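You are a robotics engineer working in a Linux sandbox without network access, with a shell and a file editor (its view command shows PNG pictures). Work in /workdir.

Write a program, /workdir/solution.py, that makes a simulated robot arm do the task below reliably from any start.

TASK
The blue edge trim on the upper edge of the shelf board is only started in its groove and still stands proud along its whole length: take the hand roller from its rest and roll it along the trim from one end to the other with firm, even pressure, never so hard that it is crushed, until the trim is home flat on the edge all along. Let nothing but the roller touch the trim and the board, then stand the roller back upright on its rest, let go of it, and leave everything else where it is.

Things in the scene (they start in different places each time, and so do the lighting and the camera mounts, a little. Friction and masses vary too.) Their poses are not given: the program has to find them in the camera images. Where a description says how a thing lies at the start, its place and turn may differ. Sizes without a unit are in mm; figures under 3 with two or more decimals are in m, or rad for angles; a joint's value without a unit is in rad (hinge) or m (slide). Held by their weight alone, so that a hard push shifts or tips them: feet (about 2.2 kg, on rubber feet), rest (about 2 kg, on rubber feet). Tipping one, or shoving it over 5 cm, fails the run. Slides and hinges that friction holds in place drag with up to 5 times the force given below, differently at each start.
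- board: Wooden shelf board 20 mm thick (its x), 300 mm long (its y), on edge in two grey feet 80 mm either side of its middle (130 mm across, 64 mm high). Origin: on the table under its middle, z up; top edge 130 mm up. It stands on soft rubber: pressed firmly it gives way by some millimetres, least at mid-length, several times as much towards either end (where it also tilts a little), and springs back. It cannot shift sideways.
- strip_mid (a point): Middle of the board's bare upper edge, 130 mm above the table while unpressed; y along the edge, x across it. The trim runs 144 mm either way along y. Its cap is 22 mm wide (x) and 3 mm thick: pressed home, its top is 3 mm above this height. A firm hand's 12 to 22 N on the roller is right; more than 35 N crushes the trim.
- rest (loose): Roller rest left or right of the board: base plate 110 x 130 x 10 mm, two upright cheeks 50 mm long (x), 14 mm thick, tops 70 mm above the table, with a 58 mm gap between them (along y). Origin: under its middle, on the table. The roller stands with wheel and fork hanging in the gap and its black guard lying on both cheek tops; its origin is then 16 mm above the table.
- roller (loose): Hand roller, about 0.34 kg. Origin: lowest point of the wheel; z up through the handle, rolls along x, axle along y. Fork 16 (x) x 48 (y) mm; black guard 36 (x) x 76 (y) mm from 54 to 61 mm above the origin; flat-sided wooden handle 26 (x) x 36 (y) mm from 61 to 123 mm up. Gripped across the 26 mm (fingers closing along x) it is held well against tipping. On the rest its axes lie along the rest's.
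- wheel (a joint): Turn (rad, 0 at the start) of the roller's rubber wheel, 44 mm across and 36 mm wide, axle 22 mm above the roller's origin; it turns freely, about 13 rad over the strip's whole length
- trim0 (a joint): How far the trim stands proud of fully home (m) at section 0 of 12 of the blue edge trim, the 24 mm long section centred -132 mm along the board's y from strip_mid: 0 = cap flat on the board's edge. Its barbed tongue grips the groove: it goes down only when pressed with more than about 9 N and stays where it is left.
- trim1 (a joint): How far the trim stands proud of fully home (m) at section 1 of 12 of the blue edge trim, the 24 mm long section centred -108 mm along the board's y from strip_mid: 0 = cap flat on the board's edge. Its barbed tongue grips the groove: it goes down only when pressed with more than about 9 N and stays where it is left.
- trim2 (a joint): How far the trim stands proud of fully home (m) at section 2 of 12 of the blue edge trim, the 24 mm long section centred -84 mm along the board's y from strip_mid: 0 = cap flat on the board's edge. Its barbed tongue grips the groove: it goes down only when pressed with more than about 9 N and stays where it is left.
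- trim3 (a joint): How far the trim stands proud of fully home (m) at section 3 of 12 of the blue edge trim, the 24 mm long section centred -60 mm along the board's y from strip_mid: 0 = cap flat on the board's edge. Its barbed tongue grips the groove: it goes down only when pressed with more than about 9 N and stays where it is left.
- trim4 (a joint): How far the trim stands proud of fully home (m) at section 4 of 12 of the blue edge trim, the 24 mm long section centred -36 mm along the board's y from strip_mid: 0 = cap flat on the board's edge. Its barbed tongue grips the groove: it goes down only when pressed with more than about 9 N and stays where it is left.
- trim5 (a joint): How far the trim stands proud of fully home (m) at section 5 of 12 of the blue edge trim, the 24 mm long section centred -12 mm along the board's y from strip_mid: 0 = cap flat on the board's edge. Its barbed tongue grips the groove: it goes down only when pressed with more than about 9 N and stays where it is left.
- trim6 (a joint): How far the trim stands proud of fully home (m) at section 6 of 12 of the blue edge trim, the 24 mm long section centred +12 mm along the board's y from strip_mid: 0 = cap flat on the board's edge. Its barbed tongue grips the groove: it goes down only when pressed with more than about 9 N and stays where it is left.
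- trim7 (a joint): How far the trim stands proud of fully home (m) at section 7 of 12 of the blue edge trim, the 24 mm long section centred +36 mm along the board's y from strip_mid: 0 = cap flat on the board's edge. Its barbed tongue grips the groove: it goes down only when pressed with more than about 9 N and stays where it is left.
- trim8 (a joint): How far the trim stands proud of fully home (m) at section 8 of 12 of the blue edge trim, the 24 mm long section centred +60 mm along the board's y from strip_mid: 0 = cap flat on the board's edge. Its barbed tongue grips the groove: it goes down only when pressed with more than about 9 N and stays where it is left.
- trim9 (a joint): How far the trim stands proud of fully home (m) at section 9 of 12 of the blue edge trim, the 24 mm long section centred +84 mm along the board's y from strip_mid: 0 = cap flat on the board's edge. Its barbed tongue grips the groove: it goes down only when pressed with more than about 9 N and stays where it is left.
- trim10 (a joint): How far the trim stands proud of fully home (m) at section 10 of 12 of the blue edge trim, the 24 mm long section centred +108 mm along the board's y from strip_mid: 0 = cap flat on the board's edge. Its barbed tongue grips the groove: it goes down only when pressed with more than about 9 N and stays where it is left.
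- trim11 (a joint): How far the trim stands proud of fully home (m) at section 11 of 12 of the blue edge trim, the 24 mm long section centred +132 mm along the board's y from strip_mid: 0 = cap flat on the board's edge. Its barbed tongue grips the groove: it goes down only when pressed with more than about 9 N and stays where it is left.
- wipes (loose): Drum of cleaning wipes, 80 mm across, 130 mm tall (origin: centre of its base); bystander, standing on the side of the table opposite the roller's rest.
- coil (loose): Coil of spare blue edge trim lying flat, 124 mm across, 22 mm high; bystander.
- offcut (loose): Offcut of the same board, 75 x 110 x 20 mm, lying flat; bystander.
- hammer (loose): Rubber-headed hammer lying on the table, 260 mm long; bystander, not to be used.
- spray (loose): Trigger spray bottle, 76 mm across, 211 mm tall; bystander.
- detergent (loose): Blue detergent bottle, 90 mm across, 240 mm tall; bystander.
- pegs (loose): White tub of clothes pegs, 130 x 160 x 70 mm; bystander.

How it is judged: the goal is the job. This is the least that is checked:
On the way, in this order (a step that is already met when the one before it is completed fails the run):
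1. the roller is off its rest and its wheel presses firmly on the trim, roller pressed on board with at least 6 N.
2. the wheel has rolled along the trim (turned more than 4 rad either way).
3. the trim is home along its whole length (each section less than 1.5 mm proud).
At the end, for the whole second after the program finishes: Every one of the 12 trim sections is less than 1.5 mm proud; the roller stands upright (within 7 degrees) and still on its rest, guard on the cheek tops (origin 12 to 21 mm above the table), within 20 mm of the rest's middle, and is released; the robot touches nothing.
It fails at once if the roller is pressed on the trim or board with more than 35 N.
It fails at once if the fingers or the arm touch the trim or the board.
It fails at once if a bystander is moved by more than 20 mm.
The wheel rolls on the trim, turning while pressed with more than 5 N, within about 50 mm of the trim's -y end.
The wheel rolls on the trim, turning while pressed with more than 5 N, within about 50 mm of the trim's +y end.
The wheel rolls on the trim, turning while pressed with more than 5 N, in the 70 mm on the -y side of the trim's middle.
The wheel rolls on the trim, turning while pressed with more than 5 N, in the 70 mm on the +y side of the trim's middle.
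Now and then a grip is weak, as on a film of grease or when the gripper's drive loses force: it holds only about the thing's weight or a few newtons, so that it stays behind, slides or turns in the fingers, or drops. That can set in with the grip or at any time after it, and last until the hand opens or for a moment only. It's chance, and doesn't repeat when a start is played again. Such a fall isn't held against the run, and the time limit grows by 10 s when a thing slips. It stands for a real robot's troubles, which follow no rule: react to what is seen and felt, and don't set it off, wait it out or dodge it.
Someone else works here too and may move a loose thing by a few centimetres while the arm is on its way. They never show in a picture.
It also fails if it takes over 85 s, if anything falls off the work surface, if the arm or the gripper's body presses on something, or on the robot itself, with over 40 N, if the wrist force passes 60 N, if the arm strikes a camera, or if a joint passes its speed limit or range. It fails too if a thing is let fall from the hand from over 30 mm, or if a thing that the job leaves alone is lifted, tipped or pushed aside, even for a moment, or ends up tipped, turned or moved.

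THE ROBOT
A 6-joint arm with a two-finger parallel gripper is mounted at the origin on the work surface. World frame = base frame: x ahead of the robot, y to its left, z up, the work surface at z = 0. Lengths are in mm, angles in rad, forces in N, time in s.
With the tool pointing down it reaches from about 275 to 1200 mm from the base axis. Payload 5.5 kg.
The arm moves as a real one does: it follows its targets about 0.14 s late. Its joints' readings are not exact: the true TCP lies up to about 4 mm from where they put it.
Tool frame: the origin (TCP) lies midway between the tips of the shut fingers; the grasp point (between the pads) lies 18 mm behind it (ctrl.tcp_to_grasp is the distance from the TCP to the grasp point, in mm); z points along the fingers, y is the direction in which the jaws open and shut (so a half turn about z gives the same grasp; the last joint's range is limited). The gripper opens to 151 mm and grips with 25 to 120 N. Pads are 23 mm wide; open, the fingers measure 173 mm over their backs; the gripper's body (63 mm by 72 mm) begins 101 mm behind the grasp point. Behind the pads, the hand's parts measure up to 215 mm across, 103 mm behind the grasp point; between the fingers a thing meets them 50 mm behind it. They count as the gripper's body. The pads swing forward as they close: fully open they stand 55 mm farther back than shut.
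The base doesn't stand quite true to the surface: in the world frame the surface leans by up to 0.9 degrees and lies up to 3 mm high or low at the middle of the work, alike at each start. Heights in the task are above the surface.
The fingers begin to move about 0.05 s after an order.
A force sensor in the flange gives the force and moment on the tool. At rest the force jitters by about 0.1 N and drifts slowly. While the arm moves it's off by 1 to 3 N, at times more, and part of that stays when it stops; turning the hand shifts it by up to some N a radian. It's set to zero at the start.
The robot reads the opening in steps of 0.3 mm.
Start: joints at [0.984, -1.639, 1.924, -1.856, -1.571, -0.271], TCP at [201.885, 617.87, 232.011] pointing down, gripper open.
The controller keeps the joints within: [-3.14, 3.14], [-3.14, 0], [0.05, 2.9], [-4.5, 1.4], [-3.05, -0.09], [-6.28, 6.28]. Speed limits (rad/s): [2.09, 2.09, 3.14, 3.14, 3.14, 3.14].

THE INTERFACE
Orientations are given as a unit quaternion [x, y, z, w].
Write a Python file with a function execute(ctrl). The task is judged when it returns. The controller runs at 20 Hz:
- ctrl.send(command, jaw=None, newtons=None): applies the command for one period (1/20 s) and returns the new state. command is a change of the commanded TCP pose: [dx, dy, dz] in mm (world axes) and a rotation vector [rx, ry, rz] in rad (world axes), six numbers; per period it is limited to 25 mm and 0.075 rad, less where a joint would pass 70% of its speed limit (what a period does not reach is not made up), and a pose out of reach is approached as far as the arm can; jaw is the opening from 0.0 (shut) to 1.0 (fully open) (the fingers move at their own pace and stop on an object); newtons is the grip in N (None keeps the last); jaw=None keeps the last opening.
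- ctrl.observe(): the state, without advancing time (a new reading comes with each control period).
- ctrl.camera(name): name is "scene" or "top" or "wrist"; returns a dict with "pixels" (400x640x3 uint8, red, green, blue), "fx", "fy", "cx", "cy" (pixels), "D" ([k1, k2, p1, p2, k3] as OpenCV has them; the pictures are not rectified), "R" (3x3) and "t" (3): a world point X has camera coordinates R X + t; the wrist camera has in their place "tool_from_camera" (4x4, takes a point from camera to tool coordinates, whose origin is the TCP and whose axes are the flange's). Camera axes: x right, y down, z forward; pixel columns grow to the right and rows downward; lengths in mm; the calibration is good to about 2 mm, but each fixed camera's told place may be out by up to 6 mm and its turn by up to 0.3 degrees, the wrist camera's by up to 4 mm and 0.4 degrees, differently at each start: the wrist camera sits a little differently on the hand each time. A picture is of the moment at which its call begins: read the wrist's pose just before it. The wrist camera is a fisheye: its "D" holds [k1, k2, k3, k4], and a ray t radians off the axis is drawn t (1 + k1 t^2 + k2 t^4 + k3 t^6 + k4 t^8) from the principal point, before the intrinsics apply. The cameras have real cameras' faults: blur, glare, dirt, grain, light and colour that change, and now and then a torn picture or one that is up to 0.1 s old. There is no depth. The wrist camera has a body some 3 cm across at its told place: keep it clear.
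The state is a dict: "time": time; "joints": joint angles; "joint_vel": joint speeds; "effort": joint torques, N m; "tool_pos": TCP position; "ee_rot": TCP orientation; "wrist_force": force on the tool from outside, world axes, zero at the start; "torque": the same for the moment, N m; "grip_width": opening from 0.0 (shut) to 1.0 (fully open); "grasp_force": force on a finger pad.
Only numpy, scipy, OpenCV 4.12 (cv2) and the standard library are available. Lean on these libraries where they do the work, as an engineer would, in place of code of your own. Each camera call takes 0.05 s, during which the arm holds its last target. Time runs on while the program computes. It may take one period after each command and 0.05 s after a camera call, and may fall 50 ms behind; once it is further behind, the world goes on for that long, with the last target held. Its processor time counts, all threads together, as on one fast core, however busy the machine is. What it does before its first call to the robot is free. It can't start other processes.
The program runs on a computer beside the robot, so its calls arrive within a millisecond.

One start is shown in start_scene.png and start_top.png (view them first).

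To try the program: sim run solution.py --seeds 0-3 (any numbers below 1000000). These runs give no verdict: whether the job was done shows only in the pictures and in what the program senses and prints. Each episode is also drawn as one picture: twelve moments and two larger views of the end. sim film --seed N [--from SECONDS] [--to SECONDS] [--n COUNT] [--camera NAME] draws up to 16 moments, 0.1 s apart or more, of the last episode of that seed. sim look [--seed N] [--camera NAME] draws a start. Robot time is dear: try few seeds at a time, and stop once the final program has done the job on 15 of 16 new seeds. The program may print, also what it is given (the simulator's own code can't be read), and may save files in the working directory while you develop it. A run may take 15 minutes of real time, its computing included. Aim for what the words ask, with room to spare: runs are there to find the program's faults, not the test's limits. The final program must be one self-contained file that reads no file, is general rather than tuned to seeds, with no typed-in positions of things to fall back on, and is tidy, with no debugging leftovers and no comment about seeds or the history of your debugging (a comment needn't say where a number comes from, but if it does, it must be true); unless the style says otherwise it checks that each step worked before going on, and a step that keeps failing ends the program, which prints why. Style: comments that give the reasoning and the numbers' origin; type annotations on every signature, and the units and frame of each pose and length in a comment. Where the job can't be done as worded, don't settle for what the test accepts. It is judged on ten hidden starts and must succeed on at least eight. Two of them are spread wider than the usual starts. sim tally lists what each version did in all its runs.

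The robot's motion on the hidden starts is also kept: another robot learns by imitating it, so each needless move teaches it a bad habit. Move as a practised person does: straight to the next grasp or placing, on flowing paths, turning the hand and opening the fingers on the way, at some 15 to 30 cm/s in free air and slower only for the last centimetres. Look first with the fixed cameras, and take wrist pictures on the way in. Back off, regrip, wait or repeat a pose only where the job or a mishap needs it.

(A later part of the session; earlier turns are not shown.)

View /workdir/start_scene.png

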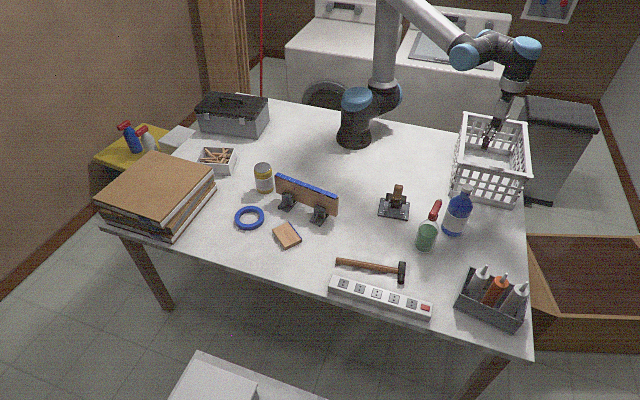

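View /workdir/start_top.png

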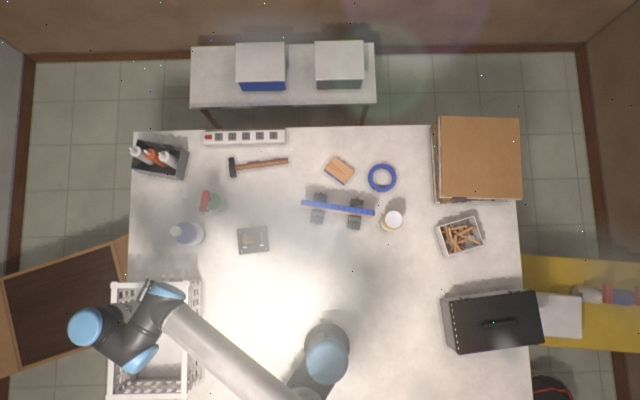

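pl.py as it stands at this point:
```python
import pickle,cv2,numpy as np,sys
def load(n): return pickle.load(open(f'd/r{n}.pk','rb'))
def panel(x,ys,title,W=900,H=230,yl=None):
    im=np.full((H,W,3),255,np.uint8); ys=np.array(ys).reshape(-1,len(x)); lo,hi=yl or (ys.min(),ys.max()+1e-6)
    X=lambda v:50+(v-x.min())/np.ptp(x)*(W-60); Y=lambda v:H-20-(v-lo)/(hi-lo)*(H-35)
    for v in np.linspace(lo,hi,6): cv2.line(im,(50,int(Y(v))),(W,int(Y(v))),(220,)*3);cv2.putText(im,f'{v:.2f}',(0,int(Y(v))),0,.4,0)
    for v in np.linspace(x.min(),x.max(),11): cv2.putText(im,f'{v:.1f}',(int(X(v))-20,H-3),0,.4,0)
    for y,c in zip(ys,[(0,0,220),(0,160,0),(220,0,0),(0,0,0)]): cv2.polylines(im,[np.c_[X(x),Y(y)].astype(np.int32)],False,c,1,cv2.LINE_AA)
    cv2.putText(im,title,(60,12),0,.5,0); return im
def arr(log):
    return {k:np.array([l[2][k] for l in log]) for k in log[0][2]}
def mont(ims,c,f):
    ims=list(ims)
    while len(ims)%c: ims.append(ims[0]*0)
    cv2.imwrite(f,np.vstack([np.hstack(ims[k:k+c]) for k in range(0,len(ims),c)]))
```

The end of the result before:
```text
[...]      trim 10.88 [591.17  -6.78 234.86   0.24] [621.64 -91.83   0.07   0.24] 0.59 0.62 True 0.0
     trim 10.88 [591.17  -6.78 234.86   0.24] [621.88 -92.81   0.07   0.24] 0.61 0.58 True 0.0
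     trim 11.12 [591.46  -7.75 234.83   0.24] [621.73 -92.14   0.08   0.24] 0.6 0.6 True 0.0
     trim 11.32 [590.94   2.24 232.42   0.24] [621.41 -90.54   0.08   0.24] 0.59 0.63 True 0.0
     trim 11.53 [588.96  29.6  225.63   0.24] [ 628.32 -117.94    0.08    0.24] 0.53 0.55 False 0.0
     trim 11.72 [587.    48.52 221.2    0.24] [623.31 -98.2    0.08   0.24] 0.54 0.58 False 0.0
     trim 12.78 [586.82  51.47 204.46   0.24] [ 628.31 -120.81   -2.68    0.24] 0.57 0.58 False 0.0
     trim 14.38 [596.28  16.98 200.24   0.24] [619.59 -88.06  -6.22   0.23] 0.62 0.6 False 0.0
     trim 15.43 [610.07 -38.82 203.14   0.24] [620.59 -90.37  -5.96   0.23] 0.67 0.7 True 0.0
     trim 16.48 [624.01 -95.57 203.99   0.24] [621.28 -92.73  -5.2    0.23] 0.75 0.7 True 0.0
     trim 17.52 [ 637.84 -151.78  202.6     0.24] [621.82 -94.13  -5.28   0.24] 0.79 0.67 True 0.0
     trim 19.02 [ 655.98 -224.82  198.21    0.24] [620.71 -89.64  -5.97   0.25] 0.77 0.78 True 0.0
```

```bash
cd /workdir; grep -v '#D$' work.py > solution.py; wc -l solution.py; grep -n 'print(' solution.py; sim run solution.py --seeds 300-315 > final.txt; grep -v -e printed -e drawn final.txt | sed 's/peaks (.*limit)://'; grep drawn final.txt | head -1
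```

```text
1016 solution.py
689:            print("The grip has no force; gripping again.")
750:        print("The board is no longer where it was; aiming again.")
808:        print("The roller slipped in the fingers; gripping it anew on the trim.")
874:            print(f"Felt {len(steps)} steps, which leaves doubt that the trim is home; rolling back.")
909:            print("The roller caught on a cheek; trying a little to the side.")
969:                print(f"Bad grip: {trouble}; standing it on its rest for a new one.")
999:                print(f"Mishap: {mishap}; looking for the roller on its rest.")
1014:        print("Done: the trim is home and the roller stands on its rest.")
1016:        print(f"Stopped: {failure}.")
seed 300: ran (34.97 s, 0.17 s of it while the program computed)
   {'wrist_N': 24.07, 'joint_speed': 0.31}; upsets: ['feet was moved 15 mm at 9.5 s']
    The board is no longer where it was; aiming again.
    Felt 9 steps, which leaves doubt that the trim is home; rolling back.
    Done: the trim is home and the roller stands on its rest.
seed 301: ran (33.34 s, 0.14 s of it while the program computed)
   {'wrist_N': 23.58, 'joint_speed': 0.23}; upsets: ['feet was moved 23 mm at 6.8 s']
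    The board is no longer where it was; aiming again.
    Felt 9 steps, which leaves doubt that the trim is home; rolling back.
    Done: the trim is home and the roller stands on its rest.
seed 302: ran (33.69 s, 0.19 s of it while the program computed)
   {'wrist_N': 23.27, 'joint_speed': 0.51}; upsets: ['feet was moved 35 mm at 17.0 s']
    Bad grip: the roller slid on lifting; standing it on its rest for a new one.
    The board is no longer where it was; aiming again.
    Done: the trim is home and the roller stands on its rest.
seed 303: ran (21.37 s, 0.17 s of it while the program computed)
   {'wrist_N': 23.46, 'joint_speed': 0.32}
    Done: the trim is home and the roller stands on its rest.
seed 304: ran (22.3 s, 0.15 s of it while the program computed)
   {'wrist_N': 22.53, 'joint_speed': 0.6}
    Done: the trim is home and the roller stands on its rest.
seed 305: ran (21.87 s, 0.17 s of it while the program computed)
   {'wrist_N': 22.88, 'joint_speed': 0.31}; upsets: ['feet was moved 32 mm at 6.7 s']
    Done: the trim is home and the roller stands on its rest.
seed 306: ran (49.39 s, 0.14 s of it while the program computed)
   {'wrist_N': 25.05, 'joint_speed': 0.25}; upsets: ['feet was moved 31 mm at 5.6 s']
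    Bad grip: the roller is slipping and cannot be gripped anew on the trim; standing it on its rest for a new one.
    The board is no longer where it was; aiming again.
    Bad grip: the roller is slipping and cannot be gripped anew on the trim; standing it on its rest for a new one.
    Done: the trim is home and the roller stands on its rest.
seed 307: ran (20.58 s, 0.13 s of it while the program computed)
   {'wrist_N': 22.25, 'joint_speed': 0.32}
    Done: the trim is home and the roller stands on its rest.
seed 308: ran (25.79 s, 0.14 s of it while the program computed)
   {'wrist_N': 24.33, 'joint_speed': 0.51}; upsets: ['feet was moved 21 mm at 9.1 s']
    The board is no longer where it was; aiming again.
    Done: the trim is home and the roller stands on its rest.
seed 309: ran (22.66 s, 0.11 s of it while the program computed)
   {'wrist_N': 23.24, 'joint_speed': 0.47}
    Done: the trim is home and the roller stands on its rest.
seed 310: ran (28.88 s, 0.13 s of it while the program computed)
   {'wrist_N': 23.05, 'joint_speed': 0.51}
    Done: the trim is home and the roller stands on its rest.
seed 311: ran (23.22 s, 0.12 s of it while the program computed)
   {'wrist_N': 22.26, 'joint_speed': 0.5}
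    Done: the trim is home and the roller stands on its rest.
seed 312: ran (28.68 s, 0.13 s of it while the program computed)
   {'wrist_N': 23.77, 'joint_speed': 0.3}; upsets: ['feet was moved 31 mm at 11.2 s']
    The board is no longer where it was; aiming again.
    Done: the trim is home and the roller stands on its rest.
seed 313: ran (21.47 s, 0.12 s of it while the program computed)
   {'wrist_N': 22.29, 'joint_speed': 0.31}; upsets: ['feet was moved 16 mm at 6.5 s']
    Done: the trim is home and the roller stands on its rest.
seed 314: ran (36.08 s, 0.13 s of it while the program computed)
   {'wrist_N': 23.13, 'joint_speed': 0.51}; upsets: ['feet was moved 18 mm at 11.1 s']
    The board is no longer where it was; aiming again.
    Felt 10 steps, which leaves doubt that the trim is home; rolling back.
    Done: the trim is home and the roller stands on its rest.
seed 315: ran (23.19 s, 0.14 s of it while the program computed)
   {'wrist_N': 23.93, 'joint_speed': 0.48}
    Done: the trim is home and the roller stands on its rest.
16 run
seed 300 drawn, picture: /workdir/pics/film_111_300.png
```

```bash
cd /workdir; python3 - <<'E'
from pl import *
mont([cv2.resize(cv2.imread(f'pics/film_111_{n}.png')[675:],None,fx=.55,fy=.55,interpolation=cv2.INTER_AREA) for n in range(300,316)],3,'pics/b.png')
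E
sim film --seed 306 --from 6 --to 48 --n 16 --camera wrist; sim tally | tail -4; grep -n -i 'seed\|#D\|open(' solution.py
```

View /workdir/pics/b.png

View /workdir/pics/part_4_306.png

```text
picture: /workdir/pics/part_4_306.png
version 18, dev.py: 2 runs, on seeds 208,214; peak wrist force 65 N, highest fall 0 mm, largest shift of a thing to be left alone 0 mm
version 19, dev.py: 3 runs, on seeds 23,208,214; peak wrist force 25 N, highest fall 0 mm, largest shift of a thing to be left alone 0 mm
version 20, dev.py: 1 runs, on seeds 4; peak wrist force 23 N, highest fall 0 mm, largest shift of a thing to be left alone 0 mm
version 21, solution.py as it stands: 16 runs, on seeds 300-315; peak wrist force 25 N, highest fall 0 mm, largest shift of a thing to be left alone 0 mm
```

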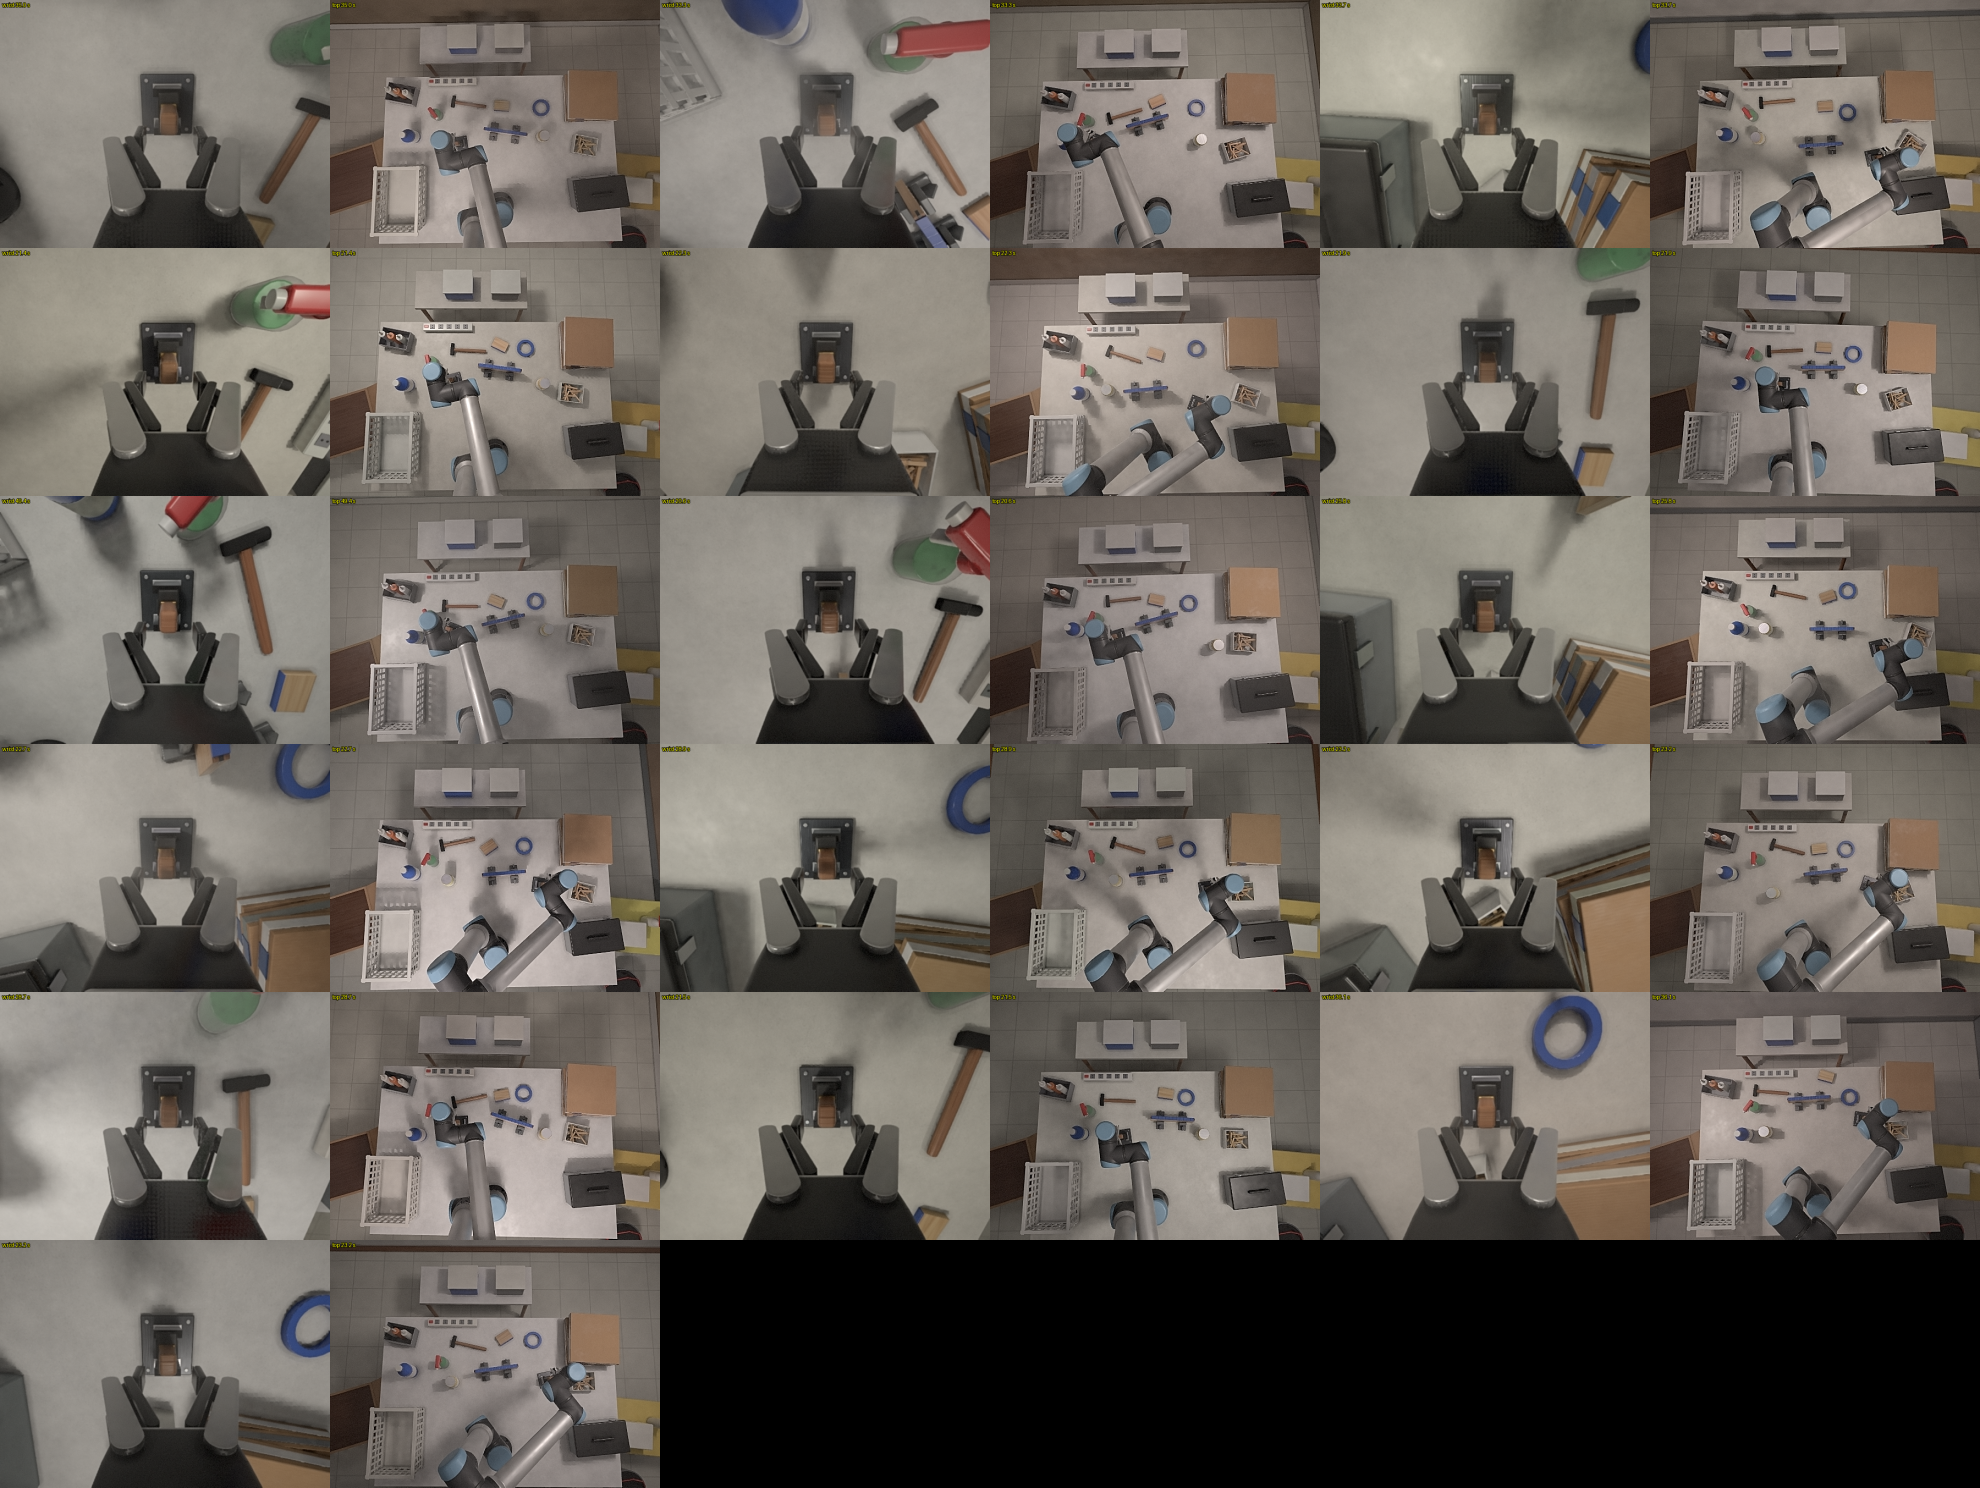

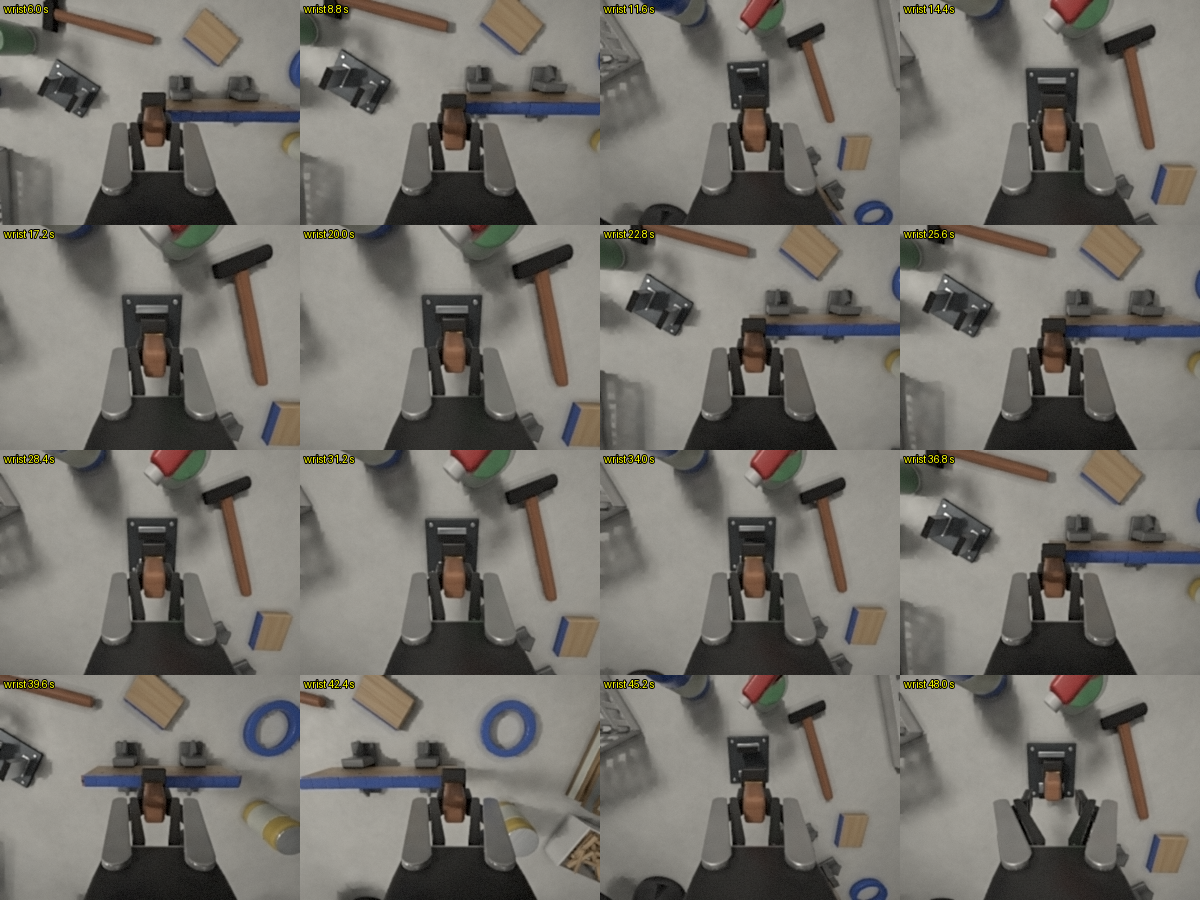

